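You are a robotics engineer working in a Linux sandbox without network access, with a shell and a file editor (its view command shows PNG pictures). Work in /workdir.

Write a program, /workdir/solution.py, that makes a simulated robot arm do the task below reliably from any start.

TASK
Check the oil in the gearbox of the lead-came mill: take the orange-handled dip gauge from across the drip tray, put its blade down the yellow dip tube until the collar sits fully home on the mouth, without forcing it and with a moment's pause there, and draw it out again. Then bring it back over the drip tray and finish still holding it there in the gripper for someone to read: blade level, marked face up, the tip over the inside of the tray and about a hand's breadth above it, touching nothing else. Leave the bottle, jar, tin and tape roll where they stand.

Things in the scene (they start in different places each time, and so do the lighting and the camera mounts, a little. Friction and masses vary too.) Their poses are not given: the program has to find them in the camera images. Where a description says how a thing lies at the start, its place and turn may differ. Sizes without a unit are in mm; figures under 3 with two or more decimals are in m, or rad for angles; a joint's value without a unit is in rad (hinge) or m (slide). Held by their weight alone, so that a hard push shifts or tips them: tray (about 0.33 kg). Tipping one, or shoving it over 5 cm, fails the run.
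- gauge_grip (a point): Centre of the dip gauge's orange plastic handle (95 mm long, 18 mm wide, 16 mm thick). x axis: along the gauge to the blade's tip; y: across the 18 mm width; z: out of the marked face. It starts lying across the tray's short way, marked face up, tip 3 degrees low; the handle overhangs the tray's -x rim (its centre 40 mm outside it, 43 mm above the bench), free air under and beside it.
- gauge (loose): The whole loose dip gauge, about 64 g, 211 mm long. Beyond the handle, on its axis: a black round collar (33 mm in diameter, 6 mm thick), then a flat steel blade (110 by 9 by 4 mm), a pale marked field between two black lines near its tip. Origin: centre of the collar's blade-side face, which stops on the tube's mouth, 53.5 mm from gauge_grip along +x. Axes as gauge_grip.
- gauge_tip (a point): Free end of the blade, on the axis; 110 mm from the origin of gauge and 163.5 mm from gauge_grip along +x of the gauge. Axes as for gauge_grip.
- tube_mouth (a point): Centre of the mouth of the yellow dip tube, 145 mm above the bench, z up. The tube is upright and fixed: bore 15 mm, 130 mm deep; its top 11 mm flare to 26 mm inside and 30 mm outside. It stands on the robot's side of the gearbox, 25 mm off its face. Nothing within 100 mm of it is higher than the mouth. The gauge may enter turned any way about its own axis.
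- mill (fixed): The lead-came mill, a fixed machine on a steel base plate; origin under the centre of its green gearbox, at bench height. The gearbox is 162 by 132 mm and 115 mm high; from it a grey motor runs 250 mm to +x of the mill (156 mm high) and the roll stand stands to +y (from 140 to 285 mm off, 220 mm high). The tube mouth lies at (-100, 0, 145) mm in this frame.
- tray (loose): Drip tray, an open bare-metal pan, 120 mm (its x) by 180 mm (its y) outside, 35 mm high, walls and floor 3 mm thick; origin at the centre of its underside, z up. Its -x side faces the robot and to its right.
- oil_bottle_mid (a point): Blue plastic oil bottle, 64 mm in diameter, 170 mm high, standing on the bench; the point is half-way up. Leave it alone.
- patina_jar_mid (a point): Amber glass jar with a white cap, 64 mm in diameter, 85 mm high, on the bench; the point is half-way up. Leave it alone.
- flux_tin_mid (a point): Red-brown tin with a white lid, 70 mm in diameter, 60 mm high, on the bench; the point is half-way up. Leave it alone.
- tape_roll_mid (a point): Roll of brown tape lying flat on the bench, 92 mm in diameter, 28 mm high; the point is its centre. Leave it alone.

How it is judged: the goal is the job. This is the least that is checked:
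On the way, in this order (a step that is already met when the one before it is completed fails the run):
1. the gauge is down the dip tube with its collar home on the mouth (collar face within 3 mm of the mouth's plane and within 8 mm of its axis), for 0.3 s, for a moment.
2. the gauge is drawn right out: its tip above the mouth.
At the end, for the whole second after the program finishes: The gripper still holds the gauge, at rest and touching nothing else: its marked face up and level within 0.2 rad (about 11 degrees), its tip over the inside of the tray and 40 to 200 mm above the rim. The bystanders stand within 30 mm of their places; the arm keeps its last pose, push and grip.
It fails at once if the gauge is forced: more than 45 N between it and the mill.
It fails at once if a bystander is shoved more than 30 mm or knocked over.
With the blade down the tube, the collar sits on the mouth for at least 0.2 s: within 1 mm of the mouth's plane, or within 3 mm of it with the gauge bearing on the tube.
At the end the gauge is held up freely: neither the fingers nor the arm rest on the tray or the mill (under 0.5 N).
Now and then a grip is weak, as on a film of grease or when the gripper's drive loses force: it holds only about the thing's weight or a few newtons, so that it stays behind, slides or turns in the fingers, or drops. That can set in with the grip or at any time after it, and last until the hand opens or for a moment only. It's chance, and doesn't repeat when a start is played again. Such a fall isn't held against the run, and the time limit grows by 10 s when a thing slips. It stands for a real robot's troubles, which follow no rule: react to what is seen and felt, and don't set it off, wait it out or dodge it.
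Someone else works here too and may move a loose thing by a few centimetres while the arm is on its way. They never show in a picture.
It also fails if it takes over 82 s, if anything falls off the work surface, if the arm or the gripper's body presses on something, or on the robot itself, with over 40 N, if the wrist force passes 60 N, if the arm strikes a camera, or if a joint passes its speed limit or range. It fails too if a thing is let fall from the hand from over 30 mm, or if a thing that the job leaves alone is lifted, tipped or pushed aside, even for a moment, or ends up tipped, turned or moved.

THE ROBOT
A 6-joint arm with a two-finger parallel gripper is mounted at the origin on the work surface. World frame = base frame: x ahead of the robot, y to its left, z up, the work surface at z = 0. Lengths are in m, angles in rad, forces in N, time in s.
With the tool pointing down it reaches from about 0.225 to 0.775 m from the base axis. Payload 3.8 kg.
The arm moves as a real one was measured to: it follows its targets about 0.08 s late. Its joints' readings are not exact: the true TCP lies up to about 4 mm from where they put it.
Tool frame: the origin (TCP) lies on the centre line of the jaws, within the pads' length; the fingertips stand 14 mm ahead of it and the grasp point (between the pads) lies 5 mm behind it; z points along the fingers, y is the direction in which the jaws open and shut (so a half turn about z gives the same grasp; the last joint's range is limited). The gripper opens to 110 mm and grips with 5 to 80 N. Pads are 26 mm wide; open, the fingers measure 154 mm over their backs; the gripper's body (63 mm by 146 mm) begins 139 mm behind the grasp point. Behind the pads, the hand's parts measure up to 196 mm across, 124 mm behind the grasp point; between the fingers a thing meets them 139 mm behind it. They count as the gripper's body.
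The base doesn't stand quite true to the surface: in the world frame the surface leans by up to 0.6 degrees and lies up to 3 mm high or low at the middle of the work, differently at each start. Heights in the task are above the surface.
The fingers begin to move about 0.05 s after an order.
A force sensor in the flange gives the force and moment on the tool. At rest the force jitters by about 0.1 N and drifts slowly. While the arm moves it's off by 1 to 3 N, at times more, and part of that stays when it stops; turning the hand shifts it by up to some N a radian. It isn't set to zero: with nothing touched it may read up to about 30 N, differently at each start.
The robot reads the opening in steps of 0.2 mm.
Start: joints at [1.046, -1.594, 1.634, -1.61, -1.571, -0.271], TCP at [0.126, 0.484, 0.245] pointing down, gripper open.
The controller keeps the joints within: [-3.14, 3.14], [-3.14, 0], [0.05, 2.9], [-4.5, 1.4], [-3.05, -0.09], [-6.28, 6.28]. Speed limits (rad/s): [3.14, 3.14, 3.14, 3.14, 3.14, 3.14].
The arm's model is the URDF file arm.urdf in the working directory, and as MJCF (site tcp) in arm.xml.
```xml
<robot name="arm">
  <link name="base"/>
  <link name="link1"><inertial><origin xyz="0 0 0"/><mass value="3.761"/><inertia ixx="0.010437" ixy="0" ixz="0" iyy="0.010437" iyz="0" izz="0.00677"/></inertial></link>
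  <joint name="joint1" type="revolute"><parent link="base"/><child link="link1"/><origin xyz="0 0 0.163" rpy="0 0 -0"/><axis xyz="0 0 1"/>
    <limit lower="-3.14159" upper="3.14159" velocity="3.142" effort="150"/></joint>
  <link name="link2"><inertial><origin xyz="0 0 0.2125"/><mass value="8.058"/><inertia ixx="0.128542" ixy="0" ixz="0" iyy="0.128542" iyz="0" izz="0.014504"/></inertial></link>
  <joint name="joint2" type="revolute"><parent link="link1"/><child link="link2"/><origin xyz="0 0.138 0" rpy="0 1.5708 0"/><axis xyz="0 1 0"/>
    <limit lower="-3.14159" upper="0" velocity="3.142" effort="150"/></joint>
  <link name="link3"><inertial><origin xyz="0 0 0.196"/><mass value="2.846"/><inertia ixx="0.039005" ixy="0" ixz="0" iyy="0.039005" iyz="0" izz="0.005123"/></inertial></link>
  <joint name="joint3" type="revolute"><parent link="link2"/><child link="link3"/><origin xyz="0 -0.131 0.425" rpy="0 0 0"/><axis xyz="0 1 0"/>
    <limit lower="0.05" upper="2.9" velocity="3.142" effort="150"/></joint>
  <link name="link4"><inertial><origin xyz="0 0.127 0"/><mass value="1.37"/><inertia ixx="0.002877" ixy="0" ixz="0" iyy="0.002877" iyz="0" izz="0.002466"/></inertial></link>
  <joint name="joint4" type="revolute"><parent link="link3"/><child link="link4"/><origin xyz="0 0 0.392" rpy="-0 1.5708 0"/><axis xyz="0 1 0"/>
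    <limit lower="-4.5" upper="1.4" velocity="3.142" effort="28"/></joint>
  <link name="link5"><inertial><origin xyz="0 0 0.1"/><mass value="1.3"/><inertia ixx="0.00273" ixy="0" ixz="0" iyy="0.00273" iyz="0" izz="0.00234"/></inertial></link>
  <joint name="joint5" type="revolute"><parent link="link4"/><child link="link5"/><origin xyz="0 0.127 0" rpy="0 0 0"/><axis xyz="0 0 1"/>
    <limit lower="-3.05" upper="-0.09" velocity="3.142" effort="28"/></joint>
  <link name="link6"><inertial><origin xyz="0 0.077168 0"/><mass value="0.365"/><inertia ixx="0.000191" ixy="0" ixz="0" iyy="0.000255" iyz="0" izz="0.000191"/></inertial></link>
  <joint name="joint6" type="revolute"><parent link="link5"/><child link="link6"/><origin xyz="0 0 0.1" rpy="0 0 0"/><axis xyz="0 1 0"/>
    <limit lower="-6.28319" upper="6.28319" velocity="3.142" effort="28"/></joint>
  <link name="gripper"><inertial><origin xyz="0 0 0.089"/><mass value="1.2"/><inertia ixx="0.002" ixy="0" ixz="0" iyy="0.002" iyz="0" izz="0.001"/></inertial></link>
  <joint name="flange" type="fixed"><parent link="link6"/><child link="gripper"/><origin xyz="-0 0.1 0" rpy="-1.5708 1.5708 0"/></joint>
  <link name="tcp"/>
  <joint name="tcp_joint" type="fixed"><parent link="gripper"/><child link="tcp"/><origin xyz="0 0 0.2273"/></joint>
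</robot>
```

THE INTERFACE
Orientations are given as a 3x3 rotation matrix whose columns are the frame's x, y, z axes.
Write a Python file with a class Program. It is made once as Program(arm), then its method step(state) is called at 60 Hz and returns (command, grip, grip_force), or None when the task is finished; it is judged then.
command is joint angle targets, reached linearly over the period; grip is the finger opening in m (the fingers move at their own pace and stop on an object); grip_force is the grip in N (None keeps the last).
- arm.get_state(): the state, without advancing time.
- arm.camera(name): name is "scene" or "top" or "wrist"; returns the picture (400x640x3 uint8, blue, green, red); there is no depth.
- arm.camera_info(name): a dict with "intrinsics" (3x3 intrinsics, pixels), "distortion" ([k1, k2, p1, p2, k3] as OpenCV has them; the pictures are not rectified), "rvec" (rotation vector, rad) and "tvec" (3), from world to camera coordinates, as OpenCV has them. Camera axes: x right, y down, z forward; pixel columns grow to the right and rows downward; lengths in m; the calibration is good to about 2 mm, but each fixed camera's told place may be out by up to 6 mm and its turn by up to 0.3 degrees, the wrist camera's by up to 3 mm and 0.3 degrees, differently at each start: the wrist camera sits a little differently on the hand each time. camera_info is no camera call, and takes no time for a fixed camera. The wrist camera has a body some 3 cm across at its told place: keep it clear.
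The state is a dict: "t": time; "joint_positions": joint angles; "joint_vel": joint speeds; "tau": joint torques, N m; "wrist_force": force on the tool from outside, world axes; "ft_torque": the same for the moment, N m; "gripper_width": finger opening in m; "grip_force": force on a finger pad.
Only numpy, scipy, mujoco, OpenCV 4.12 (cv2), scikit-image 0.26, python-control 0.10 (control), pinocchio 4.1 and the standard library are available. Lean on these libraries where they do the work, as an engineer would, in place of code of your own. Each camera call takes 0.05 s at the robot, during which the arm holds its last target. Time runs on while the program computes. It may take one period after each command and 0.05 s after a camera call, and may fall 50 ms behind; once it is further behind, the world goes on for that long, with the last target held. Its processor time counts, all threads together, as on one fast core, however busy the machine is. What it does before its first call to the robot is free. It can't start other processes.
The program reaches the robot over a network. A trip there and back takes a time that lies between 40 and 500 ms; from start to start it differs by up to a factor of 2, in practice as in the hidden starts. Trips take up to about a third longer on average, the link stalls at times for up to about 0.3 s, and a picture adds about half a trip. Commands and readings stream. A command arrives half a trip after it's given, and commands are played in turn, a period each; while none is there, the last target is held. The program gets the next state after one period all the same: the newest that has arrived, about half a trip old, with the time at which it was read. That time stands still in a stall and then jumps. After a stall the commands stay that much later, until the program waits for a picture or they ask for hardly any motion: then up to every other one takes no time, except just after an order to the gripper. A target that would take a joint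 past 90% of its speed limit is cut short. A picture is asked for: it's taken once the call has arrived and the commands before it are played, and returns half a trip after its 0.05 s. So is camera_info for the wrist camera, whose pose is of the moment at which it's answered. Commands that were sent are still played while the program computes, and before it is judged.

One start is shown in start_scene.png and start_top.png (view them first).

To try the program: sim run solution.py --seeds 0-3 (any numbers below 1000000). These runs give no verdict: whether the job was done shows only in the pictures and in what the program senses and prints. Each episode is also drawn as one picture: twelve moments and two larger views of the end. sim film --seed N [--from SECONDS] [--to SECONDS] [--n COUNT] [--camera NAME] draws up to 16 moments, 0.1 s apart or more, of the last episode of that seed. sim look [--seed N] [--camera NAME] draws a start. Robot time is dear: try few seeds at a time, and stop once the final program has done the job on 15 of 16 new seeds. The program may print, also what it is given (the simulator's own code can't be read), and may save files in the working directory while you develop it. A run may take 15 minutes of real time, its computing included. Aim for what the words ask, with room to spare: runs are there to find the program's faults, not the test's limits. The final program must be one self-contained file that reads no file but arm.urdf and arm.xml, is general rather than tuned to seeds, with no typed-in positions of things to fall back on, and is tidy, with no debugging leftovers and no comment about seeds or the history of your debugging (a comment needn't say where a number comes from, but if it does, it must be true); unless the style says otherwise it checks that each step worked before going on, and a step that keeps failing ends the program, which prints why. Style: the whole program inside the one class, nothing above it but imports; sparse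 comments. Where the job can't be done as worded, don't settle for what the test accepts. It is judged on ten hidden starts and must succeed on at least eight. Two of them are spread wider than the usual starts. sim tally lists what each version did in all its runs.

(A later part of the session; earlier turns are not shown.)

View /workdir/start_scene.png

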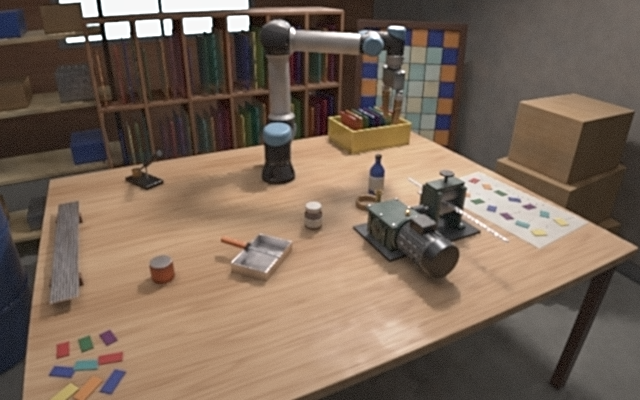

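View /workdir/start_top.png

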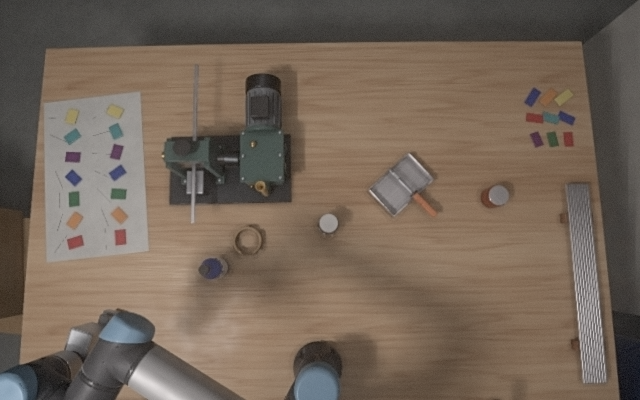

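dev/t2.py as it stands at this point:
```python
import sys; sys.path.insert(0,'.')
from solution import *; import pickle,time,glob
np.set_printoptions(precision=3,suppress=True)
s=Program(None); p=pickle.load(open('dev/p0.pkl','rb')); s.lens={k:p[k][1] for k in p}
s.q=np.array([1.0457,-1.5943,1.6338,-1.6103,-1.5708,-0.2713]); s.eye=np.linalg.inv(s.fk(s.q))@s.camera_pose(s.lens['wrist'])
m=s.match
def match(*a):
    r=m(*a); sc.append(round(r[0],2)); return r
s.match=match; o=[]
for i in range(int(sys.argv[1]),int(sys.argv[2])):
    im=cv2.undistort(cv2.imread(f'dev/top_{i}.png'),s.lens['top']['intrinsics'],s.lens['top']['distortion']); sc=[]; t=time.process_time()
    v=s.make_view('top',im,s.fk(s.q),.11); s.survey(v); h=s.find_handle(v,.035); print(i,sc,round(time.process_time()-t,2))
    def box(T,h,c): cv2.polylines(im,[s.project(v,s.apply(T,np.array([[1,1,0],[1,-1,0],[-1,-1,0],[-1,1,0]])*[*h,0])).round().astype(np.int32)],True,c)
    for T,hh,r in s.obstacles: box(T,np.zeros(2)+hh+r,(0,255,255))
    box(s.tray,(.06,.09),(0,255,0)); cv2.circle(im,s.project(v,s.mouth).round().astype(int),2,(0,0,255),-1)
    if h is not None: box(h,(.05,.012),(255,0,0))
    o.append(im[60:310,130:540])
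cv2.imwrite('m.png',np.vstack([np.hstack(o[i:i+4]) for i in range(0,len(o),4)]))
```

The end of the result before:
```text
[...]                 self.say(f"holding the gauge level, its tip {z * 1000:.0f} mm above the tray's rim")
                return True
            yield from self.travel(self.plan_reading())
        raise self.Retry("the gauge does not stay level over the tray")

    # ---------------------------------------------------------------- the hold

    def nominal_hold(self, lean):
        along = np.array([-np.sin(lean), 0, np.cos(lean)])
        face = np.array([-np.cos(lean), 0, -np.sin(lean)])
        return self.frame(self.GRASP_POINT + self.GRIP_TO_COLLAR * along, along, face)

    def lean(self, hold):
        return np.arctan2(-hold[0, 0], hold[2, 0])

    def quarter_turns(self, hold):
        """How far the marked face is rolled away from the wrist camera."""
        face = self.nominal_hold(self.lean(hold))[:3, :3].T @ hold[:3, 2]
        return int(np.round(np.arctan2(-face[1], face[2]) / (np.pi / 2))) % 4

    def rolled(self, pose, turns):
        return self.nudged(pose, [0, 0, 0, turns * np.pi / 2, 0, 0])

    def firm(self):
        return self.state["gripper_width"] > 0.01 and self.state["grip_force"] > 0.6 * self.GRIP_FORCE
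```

```bash
cd /workdir; sed -n '330,$p' solution.py
```

```bash
cd /workdir; for s in $(seq 24 71); do f=$(sim look --seed $s --camera top | awk '{print $2}'); cp $f dev/top_$s.png; done; OMP_NUM_THREADS=1 python dev/t2.py 24 72; python -c "
import cv2;m=cv2.imread('m.png');h=len(m)//2;import numpy as np;cv2.imwrite('m.png',cv2.resize(np.hstack([m[:h],m[h:]]),None,fx=.7,fy=.7,interpolation=cv2.INTER_AREA))"
```

View /workdir/m.png

```text
        return self.state["gripper_width"] > 0.01 and self.state["grip_force"] > 0.6 * self.GRIP_FORCE

    def readable(self):
        return self.quarter_turns(self.hold) == 0 and np.radians(42) < self.lean(self.hold) < np.radians(76)

    def secure(self):
        x, y, z = self.apply(np.linalg.inv(self.hold), self.GRASP_POINT)
        return self.firm() and abs(x + self.GRIP_TO_COLLAR) < 0.025 and np.hypot(y, z) < 0.016

    def require_gauge(self):
        if self.hold is not None and self.state["gripper_width"] < 0.008:
            self.hold = None
            raise self.Retry("the gauge is no longer in the hand")

    def check_hold(self, sunk=False):
        self.measure_hold((yield from self.look()), sunk)

    # ---------------------------------------------------------------- planning

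    def plan_grasp(self, gauge, setback):
        """The least steep grasp of the lying gauge that has room, the fingertips off the floor."""
        along = gauge[:3, 0]
        across = np.cross(self.UP, along)
        lying = self.frame(gauge[:3, 3] - setback * along, along, np.cross(along, across / np.linalg.norm(across)))
        at_tray = np.all(np.abs(self.apply(np.linalg.inv(self.tray), gauge[:3, 3])[:2]) < (0.1, 0.13))
        floor = 0.003 if at_tray else gauge[2, 3] - 0.0165
        options = []
        for lean in self.LEANS:
            tool = lying @ np.linalg.inv(self.nominal_hold(lean))
            lowest = self.apply(tool, self.hand_points())[:, 2].min()
            tool = self.shifted(tool, max(floor + 0.004 - lowest, 0) * self.UP)
            options.append((tool, self.way_in(tool)))
        return self.best(options, "the handle", beside=[(self.shifted(np.eye(4), self.mouth), 0, 0.015)])

    def plan_dip(self):
        """Where the marked face is to point in the tube, so that it can also be gripped afresh there."""
        def options():
            sides = sorted(np.arange(55, 251, 15), key=lambda side: abs(side - 128))
            for regrip, side in itertools.product((0, 1, -1), np.radians(sides)):
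                face = self.azimuth(self.mouth) - side - self.quarter_turns(self.hold) * np.pi / 2
                seat = self.seat(face)
                yield face, [*self.way_in(self.tube_grasp(self.mouth, face + regrip * np.pi / 2)),
                             seat, self.shifted(seat, 0.19 * self.UP), *self.viewpoints(face)]
        return self.best(options(), "the tube")

    def seat(self, face):
        """The tool pose at which the collar is home."""
        return self.upright(self.mouth, face) @ np.linalg.inv(self.hold)

    def tube_grasp(self, collar, side):
        return self.upright(collar, side) @ np.linalg.inv(self.nominal_hold(self.LEANS[0]))

    def viewpoints(self, face):
        """Two tool poses, the tip left and right of the mouth and the mouth in plain view."""
        tool = self.shifted(self.seat(face), (self.TIP[0] + 0.03) * self.UP)
        tool = self.nudged(tool, [0, 0, 0, 0, max(np.radians(15) - self.lean(self.hold), 0), 0])
        back = np.cross(self.UP, tool[:3, 1])
        view = SimpleNamespace(K=self.lens["wrist"]["intrinsics"])
        for shift in sorted(np.arange(-0.12, 0.12, 0.01), key=abs):
            view.pose = self.shifted(tool, shift * back) @ self.eye
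            if 65 < self.project(view, self.mouth)[1] < 180:
                break
        return [self.shifted(tool, shift * back + side * tool[:3, 1]) for side in (-0.035, 0.035)]

    def plan_reading(self):
        tip = self.tray[:3, 3] + self.READING_HEIGHT * self.UP
        options = []
        for turn in np.radians([50, 70, 30, 90, 10, 110, -10, 130]):
            along = self.heading(self.azimuth(tip) + turn)
            tool = self.frame(tip - self.TIP[0] * along, along, self.UP) @ np.linalg.inv(self.hold)
            options.append((tool, [tool, self.at_height(tool, 0.36)]))
        return self.best(options, "the place over the tray")

    def way_in(self, grasp):
        ready = self.backed(grasp, 0.065)
        return [grasp, ready, self.at_height(grasp, 0.36), self.at_height(ready, 0.3)]

    def best(self, options, what, ample=0.02, beside=()):
        """Of (choice, tool poses) pairs, the first choice whose poses all have room, else the roomiest."""
        most, roomiest = 0, None
        for choice, poses in options:
            room = np.inf
            for q in map(self.solve, poses):
                room = 0 if q is None or not 0.35 < q[2] < 2.72 else min(room, self.clearance(q, beside))
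                if room <= most:
                    break
            if room > ample:
                return choice
            if room > most:
                most, roomiest = room, choice
        if roomiest is None:
            raise self.Retry(f"no free way to reach {what}")
        return roomiest

    def hand_points(self):
        half = max(self.opening, 0.018) / 2
        sections = [(0.014, 0.013, half + 0.004), (-0.025, 0.013, half + 0.02),
                    (-0.06, 0.013, half + 0.03), (-0.095, 0.02, half + 0.043),
                    (-0.13, 0.02, half + 0.043), (-0.144, 0.032, 0.073),
                    (-0.185, 0.032, 0.073), (-0.225, 0.04, 0.073), (-0.29, 0.045, 0.045)]
        points = [self.grid((-x, x), np.linspace(-y, y, 5), (z,)) for z, x, y in sections]
        return np.vstack(points + [self.eye[:3, 3] + self.grid(*[(-0.017, 0.017)] * 3)])

    def clearance(self, q, beside=()):
        """Least distance from the hand to the things on the bench and to the upper arm."""
        points = self.apply(self.fk(q), self.hand_points())
        gaps = []
        for pose, half, radius in [*self.obstacles, *beside]:
            local = self.apply(np.linalg.inv(pose), points)
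            aside = np.linalg.norm((np.abs(local[:, :2]) - half).clip(0), axis=1) - radius
            gaps.append(np.maximum(aside, local[:, 2]).min())
        shoulder = self.data.body("link2")
        for along in np.linspace(0, 0.425, 8):
            centre = shoulder.xpos + along * shoulder.xmat[2::3]
            gaps.append(np.linalg.norm(points - centre, axis=1).min() - 0.065)
        return min(gaps)

    def headroom(self, tool):
        """The rise after which the hand, and a gauge hanging from it, pass over everything."""
        if self.hold is None:
            return max(0.27 - self.apply(tool, self.hand_points())[:, 2].min(), 0)
        return max(0.195 + np.linalg.norm(self.apply(self.hold, self.TIP)) - tool[2, 3], 0)

    # ---------------------------------------------------------------- motion

    def wait(self, seconds):
        for _ in range(round(seconds * self.RATE)):
            yield

    def fingers_done(self, arrived):
        widths = deque(maxlen=10)
        stamp = None
        for _ in range(3 * self.RATE):
            yield
            if self.state["t"] != stamp:
                stamp = self.state["t"]
                widths.append(self.state["gripper_width"])
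            if len(widths) == widths.maxlen and np.ptp(widths) < 0.0005 and arrived(widths[-1]):
                return

    def timed(self, knots):
        """Joint increments, one per period, of a minimum-jerk pass through the knots."""
        knots = np.array(knots)
        if np.ptp(knots, axis=0).max() < 1e-6:
            return np.zeros((0, 6))
        places = np.array([self.fk(q)[:3, 3] for q in knots])
        length = np.linalg.norm(np.diff(places, axis=0), axis=1).sum()
        turn = np.abs(np.diff(knots, axis=0)).max(0) * (len(knots) - 1)
        seconds = max(0.35, 2.0 * np.sqrt(length), 1.1 * np.sqrt(turn.max()), turn.max() / 1.1)
        u = np.linspace(0, 1, int(seconds * self.RATE) + 1)
        path = CubicSpline(np.linspace(0, 1, len(knots)), knots)(u**3 * (10 - 15 * u + 6 * u**2))
        return np.diff(path, axis=0)

    def line(self, q, goal):
        start = self.fk(q)
        turn = Rotation.from_matrix(start[:3, :3].T @ goal[:3, :3]).as_rotvec()
        knots = [q]
        for u in np.linspace(0, 1, 9)[1:]:
            pose = self.nudged(start, np.r_[0, 0, 0, u * turn])
            knots.append(self.ik(self.shifted(pose, u * (goal[:3, 3] - start[:3, 3])), knots[-1]))
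            if knots[-1] is None:
                raise self.Retry("a straight move leaves the arm's range")
        return knots

    def play(self, *segments):
        """Plays segments in turn, each beginning as the one before is dying down."""
        steps = np.zeros((0, 6))
        for more in map(self.timed, segments):
            overlap = int(0.45 * min(len(steps), len(more), self.RATE))
            steps = np.vstack([steps, np.zeros((len(more) - overlap, 6))])
            steps[len(steps) - len(more):] += more
        for increment in steps:
            self.q = self.q + increment
            yield

    def move(self, goal):
        yield from self.play(self.line(self.q, goal))

    def travel(self, goal):
        """Goes straight if the way is short and free, otherwise up, across and down."""
        here, target = self.fk(self.q), self.solve(goal)
        if target is None:
            raise self.Retry("a pose is out of reach")
        near = np.linalg.norm((goal - here)[:2, 3]) < 0.06 and self.angle(here, goal) < 0.3
        if near and np.abs(target - self.q).max() < 1.5:
            yield from self.move(goal)
            return
        up = self.line(self.q, self.shifted(here, self.headroom(here) * self.UP))
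        down = self.line(target, self.shifted(goal, self.headroom(goal) * self.UP))[::-1]
        level = np.linspace(up[-1], down[0], 13)
        for arch in np.arange(0, 0.2, 0.03):
            lifts = arch * np.sin(np.linspace(0, np.pi, len(level)))
            across = [self.ik(self.shifted(self.fk(q), lift * self.UP), q) for q, lift in zip(level, lifts)]
            if all(q is not None and self.headroom(self.fk(q)) < 0.012 and self.clearance(q) > 0.01 for q in across):
                yield from self.play(up, across, down)
                return
        raise self.Retry("no free way across the bench")

    def feel(self, goal, speed, lead, limit, give=False):
        """Moves straight to the goal; stops and returns True when resisted by `limit`.

        The target stays within `lead` of the last reported position, which bounds the
        overrun whatever the link does. With `give`, it yields to sideways forces.
        """
        yield from self.settle()
        zero = np.mean(self.forces, axis=0)
        start = self.fk(self.q)[:3, 3]
        length = np.linalg.norm(goal[:3, 3] - start)
        way = (goal[:3, 3] - start) / max(length, 1e-9)
        sent, pace, aside = 0.0, 0.0, np.zeros(3)
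        for _ in range(20 * self.RATE):
            self.require_gauge()
            done = (self.fk(self.state["joint_positions"])[:3, 3] - start) @ way
            force = np.mean(list(self.forces)[-3:], axis=0) - zero
            sideways = force - (force @ way) * way
            push = np.linalg.norm(sideways)
            resisted = -force @ way > limit or push > 20
            if resisted:
                sent = min(sent, done + 0.0004)
            elif done > length - 0.0003:
                return False
            else:
                if give and push > 3.5:
                    aside += sideways / push * 0.004 / self.RATE
                    pace = min(pace, 0.005)
                room = min(done + lead, length) - sent
                pace = np.clip(min(pace + 0.3 / self.RATE, 20 * room + 0.001), 0, speed)
                sent += np.clip(room, 0, pace / self.RATE)
            q = self.ik(self.shifted(goal, (sent - length) * way + aside), self.q)
            if q is None:
                raise self.Retry("a straight move leaves the arm's range")
            self.q = q
            yield
            if resisted:
                return True
        return True

    def settle(self):
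        for _ in range(self.RATE):
            if np.abs(self.state["joint_positions"] - self.q).max() < 5e-4:
                break
            yield
        yield from self.wait(self.forces.maxlen / self.RATE)

    def lower_to(self, height, **how):
        return (yield from self.feel(self.at_height(self.fk(self.q), height), **how))

    # ---------------------------------------------------------------- kinematics

    def fk(self, q):
        self.data.qpos[:] = q
        mujoco.mj_kinematics(self.model, self.data)
        pose = np.eye(4)
        pose[:3, :3] = self.data.site_xmat[0].reshape(3, 3)
        pose[:3, 3] = self.data.site_xpos[0]
        return pose

    def ik(self, goal, q):
        jacobian = np.zeros((6, 6))
        for _ in range(40):
            pose = self.fk(q)
            turn = Rotation.from_matrix(goal[:3, :3] @ pose[:3, :3].T).as_rotvec()
            error = np.r_[goal[:3, 3] - pose[:3, 3], turn]
            if np.abs(error).max() < 1e-6:
                return q if np.all(((q > self.LOWER) & (q < self.UPPER))[:5]) else None
            mujoco.mj_comPos(self.model, self.data)
            mujoco.mj_jacSite(self.model, self.data, jacobian[:3], jacobian[3:], 0)
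            change = np.linalg.solve(jacobian.T @ jacobian + 1e-6 * np.eye(6), jacobian.T @ error)
            q = q + change * min(1, 0.4 / np.abs(change).max())
        return None

    def solve(self, goal):
        """Elbow-up joint angles for a tool pose, or None."""
        base = self.azimuth(goal[:3, 3] - 0.3 * goal[:3, 2]) - 0.3
        seeds = [np.array([base, -1.5, 1.8, -1.9, -1.5, last]) for last in (-2.4, -0.8, 0.8, 2.4)]
        q = self.ik(goal, min(seeds, key=lambda seed: self.angle(self.fk(seed), goal)))
        if q is not None:
            rolls = [a for a in q[5] + 2 * np.pi * np.arange(-2, 3) if self.LOWER[5] < a < self.UPPER[5]]
            q[5] = min(rolls, key=lambda a: abs(a - self.q[5]))
        return q

    # ---------------------------------------------------------------- finding things

    def look(self, name="wrist"):
        yield from self.wait(0.25 if name == "wrist" else 0)
        lens = self.lens[name]
        image = cv2.undistort(self.arm.camera(name), lens["intrinsics"], lens["distortion"])
        self.state = self.arm.get_state()
        return self.make_view(name, image, self.fk(self.q), self.state["gripper_width"])

    def make_view(self, name, image, tool, width):
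        lens, image = self.lens[name], image.astype(np.float32)
        view = SimpleNamespace(K=lens["intrinsics"], tool=tool, fingers=self.finger_parts(width),
                               pose=tool @ self.eye if name == "wrist" else self.camera_pose(lens),
                               image=cv2.GaussianBlur(image, (0, 0), 0.6))
        # Log colour ratios hardly change with the brightness of the light.
        blue, green, red = cv2.split(np.log(cv2.GaussianBlur(image, (0, 0), 0.8) + 4))
        view.red, view.yellow = red - green, green - blue
        view.orange = cv2.dilate(((view.red - np.median(view.red[::4, ::4]) - 0.04) / 0.08).clip(0, 1), np.ones((9, 9)))
        view.free = np.ones(red.shape, np.float32)
        for points, _ in view.fingers:
< truncated lines 302-424 >
...= self.mouth + self.grid(ticks, ticks, (0,))
        circle = np.array([self.heading(a) for a in np.arange(24) * np.pi / 12])
        pixels = [self.project(view, centres[:, None] + r * circle).astype(np.float32)
                  for r in (0.0105, 0.0138, 0.017)]
        bright = np.log(view.image[..., 1:].mean(2) + 20)
        inner, ring, outer = (cv2.remap(bright, p, None, cv2.INTER_LINEAR) for p in pixels)
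        yellow = cv2.remap(view.yellow - np.median(view.yellow), pixels[0], None, cv2.INTER_LINEAR)
        score = (ring - inner).clip(-0.3, 0.3) + (ring - outer).clip(-0.3, 0.3) + yellow.clip(-0.2, 0.2)
        guess = self.shifted(np.eye(4), centres[score.mean(1).argmax()])
        mouth, score = self.fit(views, guess, (0.01, 0.01, 0.01, 1e-4, 1e-4, 1e-4), self.mouth_contour)
        if score.ring < 0.4 or abs(mouth[2, 3] - self.MOUTH_HEIGHT) > 0.015:
            raise self.Retry("the wrist camera does not find the tube's mouth")
        return mouth[:3, 3]

    def measure_hold(self, view, sunk=False):
        """Updates the hold from a wrist picture and notes any slip.

        With `sunk` the blade is in the tube: it cannot be seen, and the gauge can only slide.
        """
        self.require_gauge()
        view = SimpleNamespace(**{**vars(view), "tool": np.eye(4), "pose": self.eye})
        # The opening, less the give of the pads, tells which faces of the handle they are on.
        edge_on = self.state["gripper_width"] + 7e-5 * self.state["grip_force"] < 0.017
        if self.firm() and edge_on != self.quarter_turns(self.hold) % 2:
            self.hold = self.rolled(self.hold, 1)
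        face_down = self.quarter_turns(self.hold) == 2
        last = self.rolled(self.hold, 2 * face_down)
        if sunk:
            found = [self.fit([view], self.nudged(last, [slide, 0, 0, 0, 0, 0]),
                              (0.003, 0.001, 0.001, 0.002, 0.002, 0.002), self.sunk_contour, (5, 3, 2, 2))
                     for slide in (0, -0.005, 0.005, -0.01, -0.016)]
        else:
            found = [self.fit_hold(view, last)]
            if not self.convincing(found[0][1]):
                found += [self.fit_hold(view, guess) for guess in self.hold_candidates(view, last)]
        pivot = self.apply(np.linalg.inv(last), self.GRASP_POINT)
        hold, score = max(found, key=lambda fit: fit[1].merit - self.sliding_cost(self.apply(fit[0], pivot)))
        if score.merit < 0.3:
            self.slipped = True
            if sunk:
                return
            raise self.Retry("the wrist camera does not make out the gauge in the hand")
        if not (sunk or edge_on) and self.lean(hold) > 0.7 and score.collar > 0.6:
            face_down = score.marks < (0.6 if face_down else 0.25)
        ends = np.array([self.TIP, self.HANDLE])
        moved = np.linalg.norm(self.apply(hold, ends) - self.apply(last, ends), axis=1).max()
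        self.hold, self.slipped = self.rolled(hold, 2 * face_down), self.slipped or moved > 0.0045

    def sliding_cost(self, pivot):
        """Seen end-on, the gauge's depth is vague: it is then taken to have swung rather than slid."""
        return np.minimum(np.linalg.norm(pivot - self.GRASP_POINT, axis=-1) / 0.04, 0.6)

    def fit_hold(self, view, guess):
        swing = np.maximum(0.06 * np.abs(guess[1, :3]), 0.008)
        return self.fit([view], guess, np.r_[0.005, 0.004, 0.004, swing], self.gauge_contour, (7, 5, 3, 2, 2))

    def hold_candidates(self, view, last, count=8):
        """Likeliest holds among all the ways the gauge can swing and slide between the pads."""
        image = view.image / (cv2.blur(view.image.mean(2), (9, 9))[..., None] + 25)
        across, down = (cv2.Sobel(image, -1, dx, 1 - dx, scale=1 / 8) for dx in (1, 0))
        edges = []
        for angle in np.arange(4) * np.pi / 4:
            slope = across * np.float32(np.cos(angle)) + down * np.float32(np.sin(angle))
            clarity = ((np.sqrt(slope.mean(2) ** 2 + 12 * slope.var(2)) - 0.02) / 0.1).clip(0, 1)
            clarity = cv2.dilate(clarity, np.ones((3, 3))) - 0.5 * cv2.blur(clarity, (15, 15))
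            edges.append(np.where(view.free, cv2.GaussianBlur(clarity, (0, 0), 0.8), 0.25))
        edges, bare = np.array(edges), SimpleNamespace(**{**vars(view), "fingers": []})
        slides = self.grid(np.arange(-0.036, 0.056, 0.002), (0,), np.arange(-0.015, 0.016, 0.003))
        pivot, found = self.apply(np.linalg.inv(last), self.GRASP_POINT), []
        for lean in np.radians(np.arange(-60, 110, 2)):
            plain = self.nominal_hold(lean)
            hold = self.rolled(plain, self.quarter_turns(last))
            points, normals, kinds = (a[::2] for a in self.gauge_contour(bare, hold))
            offsets = slides @ plain[:3, :3].T
            pixels = self.project(view, self.apply(hold, points) + offsets[:, None])
            u, v = np.moveaxis((pixels + 0.5).astype(int).clip(0, [639, 399]), 2, 0)
            clarity = edges[np.round(np.arctan2(*normals.T[::-1]) / (np.pi / 4)).astype(int) % 4, v, u]
            clarity *= np.where((kinds == self.GRIP) & (view.free[v, u] > 0), view.orange[v, u], 1)
            groups = 2 * kinds + (np.abs(normals[:, 1]) > 0.7)
            score = (clarity - 0.25) @ (1 / np.bincount(groups)[groups].clip(4))
            score -= self.sliding_cost(self.apply(hold, pivot) + offsets)
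            found.append((score.max(), self.shifted(hold, offsets[score.argmax()])))
        return [hold for _, hold in sorted(found, key=lambda item: -item[0])[:count]]

    # ---------------------------------------------------------------- edge fitting

    def gauge_parts(self):
        ball = np.array([v / np.linalg.norm(v) for v in self.grid(*[(-1, 0, 1)] * 3) if v.any()])
        core = self.grid((-0.0975, -0.0095), (-0.0055, 0.0055), (-0.0045, 0.0045))
        handle = (core[:, None] + 0.0035 * ball).reshape(-1, 3)
        profile = ((-0.006, 0.0148), (-0.0045, 0.0163), (-0.0015, 0.0163), (0, 0.0148))
        collar = np.array([(x, r * np.cos(a), r * np.sin(a))
                           for x, r in profile for a in np.arange(24) * np.pi / 12])
        blade = self.grid((0, self.TIP[0]), (-0.0045, 0.0045), (-0.002, 0.002))
        return [self.solid(points) for points in (handle, collar, blade)]

    def finger_parts(self, width):
        points = np.vstack([self.grid((-0.013, 0.013), (0, 0.003), (0.014,)),
                            self.grid((-0.013, 0.013), (0, 0.04), (-0.06, -0.14))]) + [0, width / 2, 0]
        return [self.solid(points * [1, side, 1]) for side in (-1, 1)]

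    def solid(self, points):
        hull = ConvexHull(points)
        return points[hull.vertices], np.unique(hull.equations.round(7), axis=0)

    def hidden(self, points, eye, planes):
        """Whether the line from each point to the eye passes through a convex solid."""
        at_point, at_eye = points @ planes[:, :3].T + planes[:, 3], planes[:, :3] @ eye + planes[:, 3]
        crossing = at_point / (at_point - at_eye + 1e-12)
        enter = np.where(at_eye < at_point, crossing, 0).max(1).clip(0, None)
        leave = np.where(at_eye > at_point, crossing, 1).min(1).clip(None, 1)
        return leave - enter > 0.002

    def gauge_contour(self, view, pose):
        """Visible outline and mark points of the gauge, their image normals and their kinds."""
        eye = self.apply(np.linalg.inv(pose), view.pose[:3, 3])
        pieces = []
        for kind, (corners, _) in enumerate(self.parts):
            pixels = self.project(view, self.apply(pose, corners))
            ring = cv2.convexHull(pixels.astype(np.float32), returnPoints=False)[:, 0]
            ring = np.r_[ring, ring[0]]
            sides = np.diff(pixels[ring], axis=0)
            lengths = np.hypot(*sides.T)
            counts = np.r_[0, np.cumsum(lengths / np.where(lengths > 30, 5, 2))]
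            at = np.arange(0.5, min(counts[-1], 400))
            points = np.column_stack([np.interp(at, counts, c) for c in corners[ring].T])
            pieces.append((points, sides[np.searchsorted(counts, at) - 1], np.full(len(at), kind)))
        if eye[2] > 0.25 * np.linalg.norm(eye - self.TIP):
            points = self.grid(self.MARKS, np.linspace(-0.003, 0.003, 7), (0.002,))
            ends = [self.project(view, self.apply(pose, points + [0, y, 0])) for y in (0, 0.001)]
            pieces.append((points, ends[1] - ends[0], np.full(len(points), self.MARK)))
        points, tangents, kinds = (np.concatenate(column) for column in zip(*pieces))
        # Where handle and blade meet the collar the edges are washed out by reflections.
        keep = (kinds == self.COLLAR) | (np.abs(points[:, 0] + 0.003) > 0.008)
        for kind, (_, planes) in enumerate(self.parts):
            keep &= (np.minimum(kinds, self.BLADE) == kind) | ~self.hidden(points, eye, planes)
        to_tool = np.linalg.inv(view.tool)
        for _, planes in view.fingers:
            keep &= ~self.hidden(self.apply(to_tool @ pose, points), self.apply(to_tool, view.pose[:3, 3]), planes)
        return points[keep], self.normals(tangents[keep]), kinds[keep]

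    def sunk_contour(self, view, pose):
        points, normals, kinds = self.gauge_contour(view, pose)
        keep = kinds < self.BLADE
        return points[keep], normals[keep], kinds[keep]

    def mouth_contour(self, view, pose):
        points = np.array([0.0138 * self.heading(a) for a in np.arange(48) * np.pi / 24])
        pixels = self.project(view, self.apply(pose, points))
        return points, self.normals(np.roll(pixels, 1, 0) - np.roll(pixels, -1, 0)), np.full(48, self.RING)

    def normals(self, tangents):
        return tangents[:, ::-1] * [1, -1] / (np.hypot(*tangents.T)[:, None] + 1e-12)

    def find_edges(self, view, pixels, normals, kinds, reach):
        """Offset along each normal to the nearest clear edge, dark mark or bright ring; and its clarity."""
        offsets = np.arange(-reach - 2, reach + 2.01, 0.5)
        samples = (pixels[:, None] + offsets[:, None] * normals[:, None]).astype(np.float32)
        profile = cv2.remap(view.image, samples, None, cv2.INTER_LINEAR, borderMode=cv2.BORDER_REPLICATE)
        profile /= profile.mean((1, 2), keepdims=True) + 25
        slope, grey = profile[:, 5:-3] - profile[:, 3:-5], profile.mean(2)
        edge = np.sqrt(slope.mean(2) ** 2 + 12 * slope.var(2))
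        sign = ((kinds == self.RING) * 1.0 - (kinds == self.MARK))[:, None]
        response = np.where(sign, sign * (grey[:, 4:-4] - (grey[:, :-8] + grey[:, 8:]) / 2), edge)
        left, middle, right, offsets = response[:, :-2], response[:, 1:-1], response[:, 2:], offsets[5:-5]
        appeal = np.sqrt(middle.clip(0, 0.5)) * np.exp(-0.7 * (offsets / reach) ** 2)
        appeal *= (middle >= left) & (middle > right)
        pick = np.arange(len(pixels)), appeal.argmax(1)
        a, b, c = left[pick], middle[pick], right[pick]
        fraction = ((a - c) / (a - 2 * b + c - 1e-9)).clip(-1, 1)
        clarity = ((b - 0.02) / 0.1).clip(0, 1) * (appeal[pick] > 0)
        orange = cv2.remap(view.orange, samples, None, cv2.INTER_NEAREST)[:, 5:-5][pick]
        return offsets[pick[1]] + fraction / 4, clarity * np.where(kinds == self.GRIP, orange, 1)

    def fit(self, views, guess, sigma, contour, reaches=(10, 8, 6, 4, 3, 2, 2)):
        """Robustly fits a model's contour to the pictures; returns its pose and score."""
        change, prior = np.zeros(6), np.diag(1 / np.square(sigma))
        for reach in reaches:
            pose, rows = self.nudged(guess, change), []
            probes = [self.nudged(guess, change + 1e-5 * axis) for axis in np.eye(6)]
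            for view in views:
                points, normals, kinds = contour(view, pose)
                if len(points):
                    pixels = self.project(view, self.apply(pose, points))
                    slopes = [((self.project(view, self.apply(p, points)) - pixels) * normals).sum(1) for p in probes]
                    rows.append((np.column_stack(slopes) / 1e-5, kinds,
                                 *self.find_edges(view, pixels, normals, kinds, reach)))
            if not rows:
                return guess, self.score(np.zeros(0), np.zeros(0))
            jacobian, kinds, offsets, clarity = (np.concatenate(column) for column in zip(*rows))
            residual = offsets
            for scale in (1, 0.6, 0.4, 0.3):
                weighted = jacobian.T * clarity / (1 + (residual / (scale * reach)) ** 2) ** 2
                update = np.linalg.solve(weighted @ jacobian + prior, weighted @ offsets - prior @ change)
                residual = offsets - jacobian @ update
            change += update
        return self.nudged(guess, change), self.score(kinds, clarity * np.exp(-0.5 * (residual / 0.8) ** 2))

    def score(self, kinds, matched):
        """The share of each kind of contour point that was matched, and the evidence beyond chance."""
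        counts = np.bincount(kinds.astype(int), minlength=5)
        shares = np.bincount(kinds.astype(int), matched, 5) / counts.clip(1)
        return SimpleNamespace(**dict(zip(("handle", "collar", "blade", "marks", "ring"), shares)),
                               merit=(shares - 0.3) @ (counts / 14).clip(0, 1))

    # ---------------------------------------------------------------- geometry

    def camera_pose(self, lens):
        pose = np.eye(4)
        pose[:3, :3], pose[:3, 3] = cv2.Rodrigues(np.array(lens["rvec"]))[0], lens["tvec"]
        return np.linalg.inv(pose)

    def project(self, view, points):
        local = (points - view.pose[:3, 3]) @ view.pose[:3, :3]
        return local[..., :2] / np.maximum(local[..., 2:], 0.01) * np.diag(view.K)[:2] + view.K[:2, 2]

    def frame(self, origin, x, z):
        pose = np.eye(4)
        pose[:3] = np.column_stack([x, np.cross(z, x), z, origin])
        return pose

    def upright(self, collar, face_azimuth):
        return self.frame(collar, -self.UP, self.heading(face_azimuth))

    def apply(self, pose, points):
        return np.asarray(points) @ pose[:3, :3].T + pose[:3, 3]

    def shifted(self, pose, offset):
        pose = pose.copy()
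        pose[:3, 3] += offset
        return pose

    def at_height(self, pose, height):
        return self.shifted(pose, (height - pose[2, 3]) * self.UP)

    def backed(self, tool, distance):
        return self.shifted(tool, -distance * tool[:3, 2])

    def nudged(self, pose, twist):
        """The pose moved by a translation and a rotation vector in its own axes."""
        change = np.eye(4)
        change[:3, :3], change[:3, 3] = cv2.Rodrigues(np.array(twist[3:], float))[0], twist[:3]
        return pose @ change

    def angle(self, a, b):
        return Rotation.from_matrix(a[:3, :3].T @ b[:3, :3]).magnitude()

    def azimuth(self, vector):
        return np.arctan2(vector[1], vector[0])

    def heading(self, azimuth):
        return np.array([np.cos(azimuth), np.sin(azimuth), 0.0])

    def grid(self, *ticks):
        return np.array(list(itertools.product(*ticks)), float)
```

```text
24 [0.75, 0.38, 0.91, 0.77, 0.67, 0.65, 0.58, 0.93, 0.75] 0.31
25 [0.74, 0.34, 0.5, 0.86, 0.75, 0.71, 0.61, 0.88, 0.81] 0.32
26 [0.75, 0.34, 0.83, 0.86, 0.71, 0.63, 0.58, 0.9, 0.73] 0.34
27 [0.73, 0.34, 0.85, 0.88, 0.81, 0.66, 0.66, 0.9, 0.6] 0.36
28 [0.71, 0.38, 0.73, 0.86, 0.82, 0.65, 0.6, 0.84, 0.78] 0.39
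29 [0.68, 0.37, 0.78, 0.85, 0.82, 0.71, 0.56, 0.93, 0.61] 0.45
30 [0.74, 0.31, 0.67, 0.84, 0.83, 0.67, 0.62, 0.91, 0.8] 0.35
31 [0.67, 0.32, 0.91, 0.85, 0.82, 0.6, 0.58, 0.89, 0.71] 0.33
32 [0.74, 0.36, 0.74, 0.85, 0.84, 0.56, 0.54, 0.92, 0.68] 0.33
33 [0.74, 0.32, 0.78, 0.85, 0.81, 0.71, 0.56, 0.89, 0.59] 0.32
34 [0.75, 0.37, 0.65, 0.86, 0.83, 0.73, 0.61, 0.82, 0.74] 0.31
35 [0.76, 0.35, 0.53, 0.78, 0.75, 0.67, 0.55, 0.88, 0.78] 0.48
36 [0.73, 0.34, 0.63, 0.83, 0.77, 0.75, 0.53, 0.91, 0.72] 0.52
37 [0.71, 0.29, 0.78, 0.86, 0.72, 0.56, 0.48, 0.94, 0.75] 0.51
38 [0.73, 0.33, 0.64, 0.87, 0.76, 0.69, 0.58, 0.87, 0.71] 0.51
39 [0.61, 0.36, 0.72, 0.83, 0.76, 0.74, 0.59, 0.79, 0.8] 0.51
40 [0.73, 0.35, 0.87, 0.78, 0.77, 0.58, 0.54, 0.91, 0.65] 0.51
41 [0.6, 0.34, 0.57, 0.86, 0.77, 0.74, 0.56, 0.88, 0.73] 0.51
42 [0.72, 0.35, 0.64, 0.87, 0.86, 0.76, 0.57, 0.91, 0.82] 0.5
43 [0.71, 0.32, 0.76, 0.88, 0.78, 0.69, 0.6, 0.88, 0.69] 0.52
44 [0.69, 0.32, 0.71, 0.78, 0.77, 0.68, 0.61, 0.94, 0.7] 0.49
45 [0.68, 0.31, 0.92, 0.85, 0.77, 0.65, 0.63, 0.94, 0.58] 0.47
46 [0.73, 0.41, 0.58, 0.87, 0.79, 0.74, 0.58, 0.92, 0.72] 0.46
47 [0.64, 0.34, 0.75, 0.84, 0.8, 0.74, 0.51, 0.93, 0.62] 0.42
48 [0.7, 0.38, 0.73, 0.76, 0.72, 0.56, 0.5, 0.93, 0.57] 0.43
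49 [0.68, 0.34, 0.88, 0.88, 0.79, 0.63, 0.58, 0.93, 0.74] 0.42
50 [0.7, 0.27, 0.84, 0.83, 0.7, 0.62, 0.6, 0.93, 0.77] 0.42
51 [0.74, 0.31, 0.93, 0.88, 0.84, 0.59, 0.58, 0.92, 0.54] 0.41
52 [0.68, 0.37, 0.68, 0.84, 0.83, 0.79, 0.58, 0.92, 0.76] 0.41
53 [0.71, 0.34, 0.92, 0.88, 0.85, 0.55, 0.55, 0.92, 0.76] 0.39
54 [0.71, 0.37, 0.52, 0.89, 0.81, 0.7, 0.61, 0.92, 0.79] 0.4
55 [0.78, 0.44, 0.72, 0.84, 0.79, 0.76, 0.56, 0.94, 0.66] 0.4
56 [0.7, 0.35, 0.74, 0.83, 0.72, 0.69, 0.61, 0.94, 0.69] 0.4
57 [0.7, 0.42, 0.71, 0.87, 0.82, 0.76, 0.55, 0.92, 0.71] 0.4
58 [0.73, 0.35, 0.67, 0.85, 0.82, 0.75, 0.61, 0.91, 0.77] 0.42
59 [0.69, 0.38, 0.81, 0.85, 0.78, 0.62, 0.57, 0.94, 0.66] 0.39
60 [0.65, 0.35, 0.84, 0.88, 0.75, 0.66, 0.6, 0.94, 0.74] 0.36
61 [0.52, 0.27, 0.94, 0.81, 0.62, 0.61, 0.61, 0.94, 0.64] 0.33
62 [0.75, 0.39, 0.89, 0.88, 0.79, 0.63, 0.58, 0.94, 0.62] 0.36
63 [0.66, 0.4, 0.48, 0.85, 0.8, 0.74, 0.61, 0.9, 0.63] 0.27
64 [0.72, 0.32, 0.9, 0.87, 0.84, 0.61, 0.51, 0.92, 0.68] 0.29
65 [0.67, 0.38, 0.86, 0.85, 0.77, 0.58, 0.56, 0.86, 0.73] 0.28
66 [0.75, 0.33, 0.89, 0.86, 0.8, 0.61, 0.59, 0.93, 0.73] 0.29
67 [0.77, 0.36, 0.73, 0.84, 0.82, 0.61, 0.52, 0.92, 0.67] 0.26
68 [0.73, 0.37, 0.84, 0.84, 0.84, 0.62, 0.55, 0.93, 0.75] 0.28
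69 [0.76, 0.31, 0.75, 0.85, 0.71, 0.66, 0.6, 0.89, 0.78] 0.29
70 [0.71, 0.34, 0.61, 0.83, 0.82, 0.78, 0.61, 0.93, 0.81] 0.31
71 [0.76, 0.4, 0.53, 0.8, 0.72, 0.67, 0.51, 0.85, 0.56] 0.32
```

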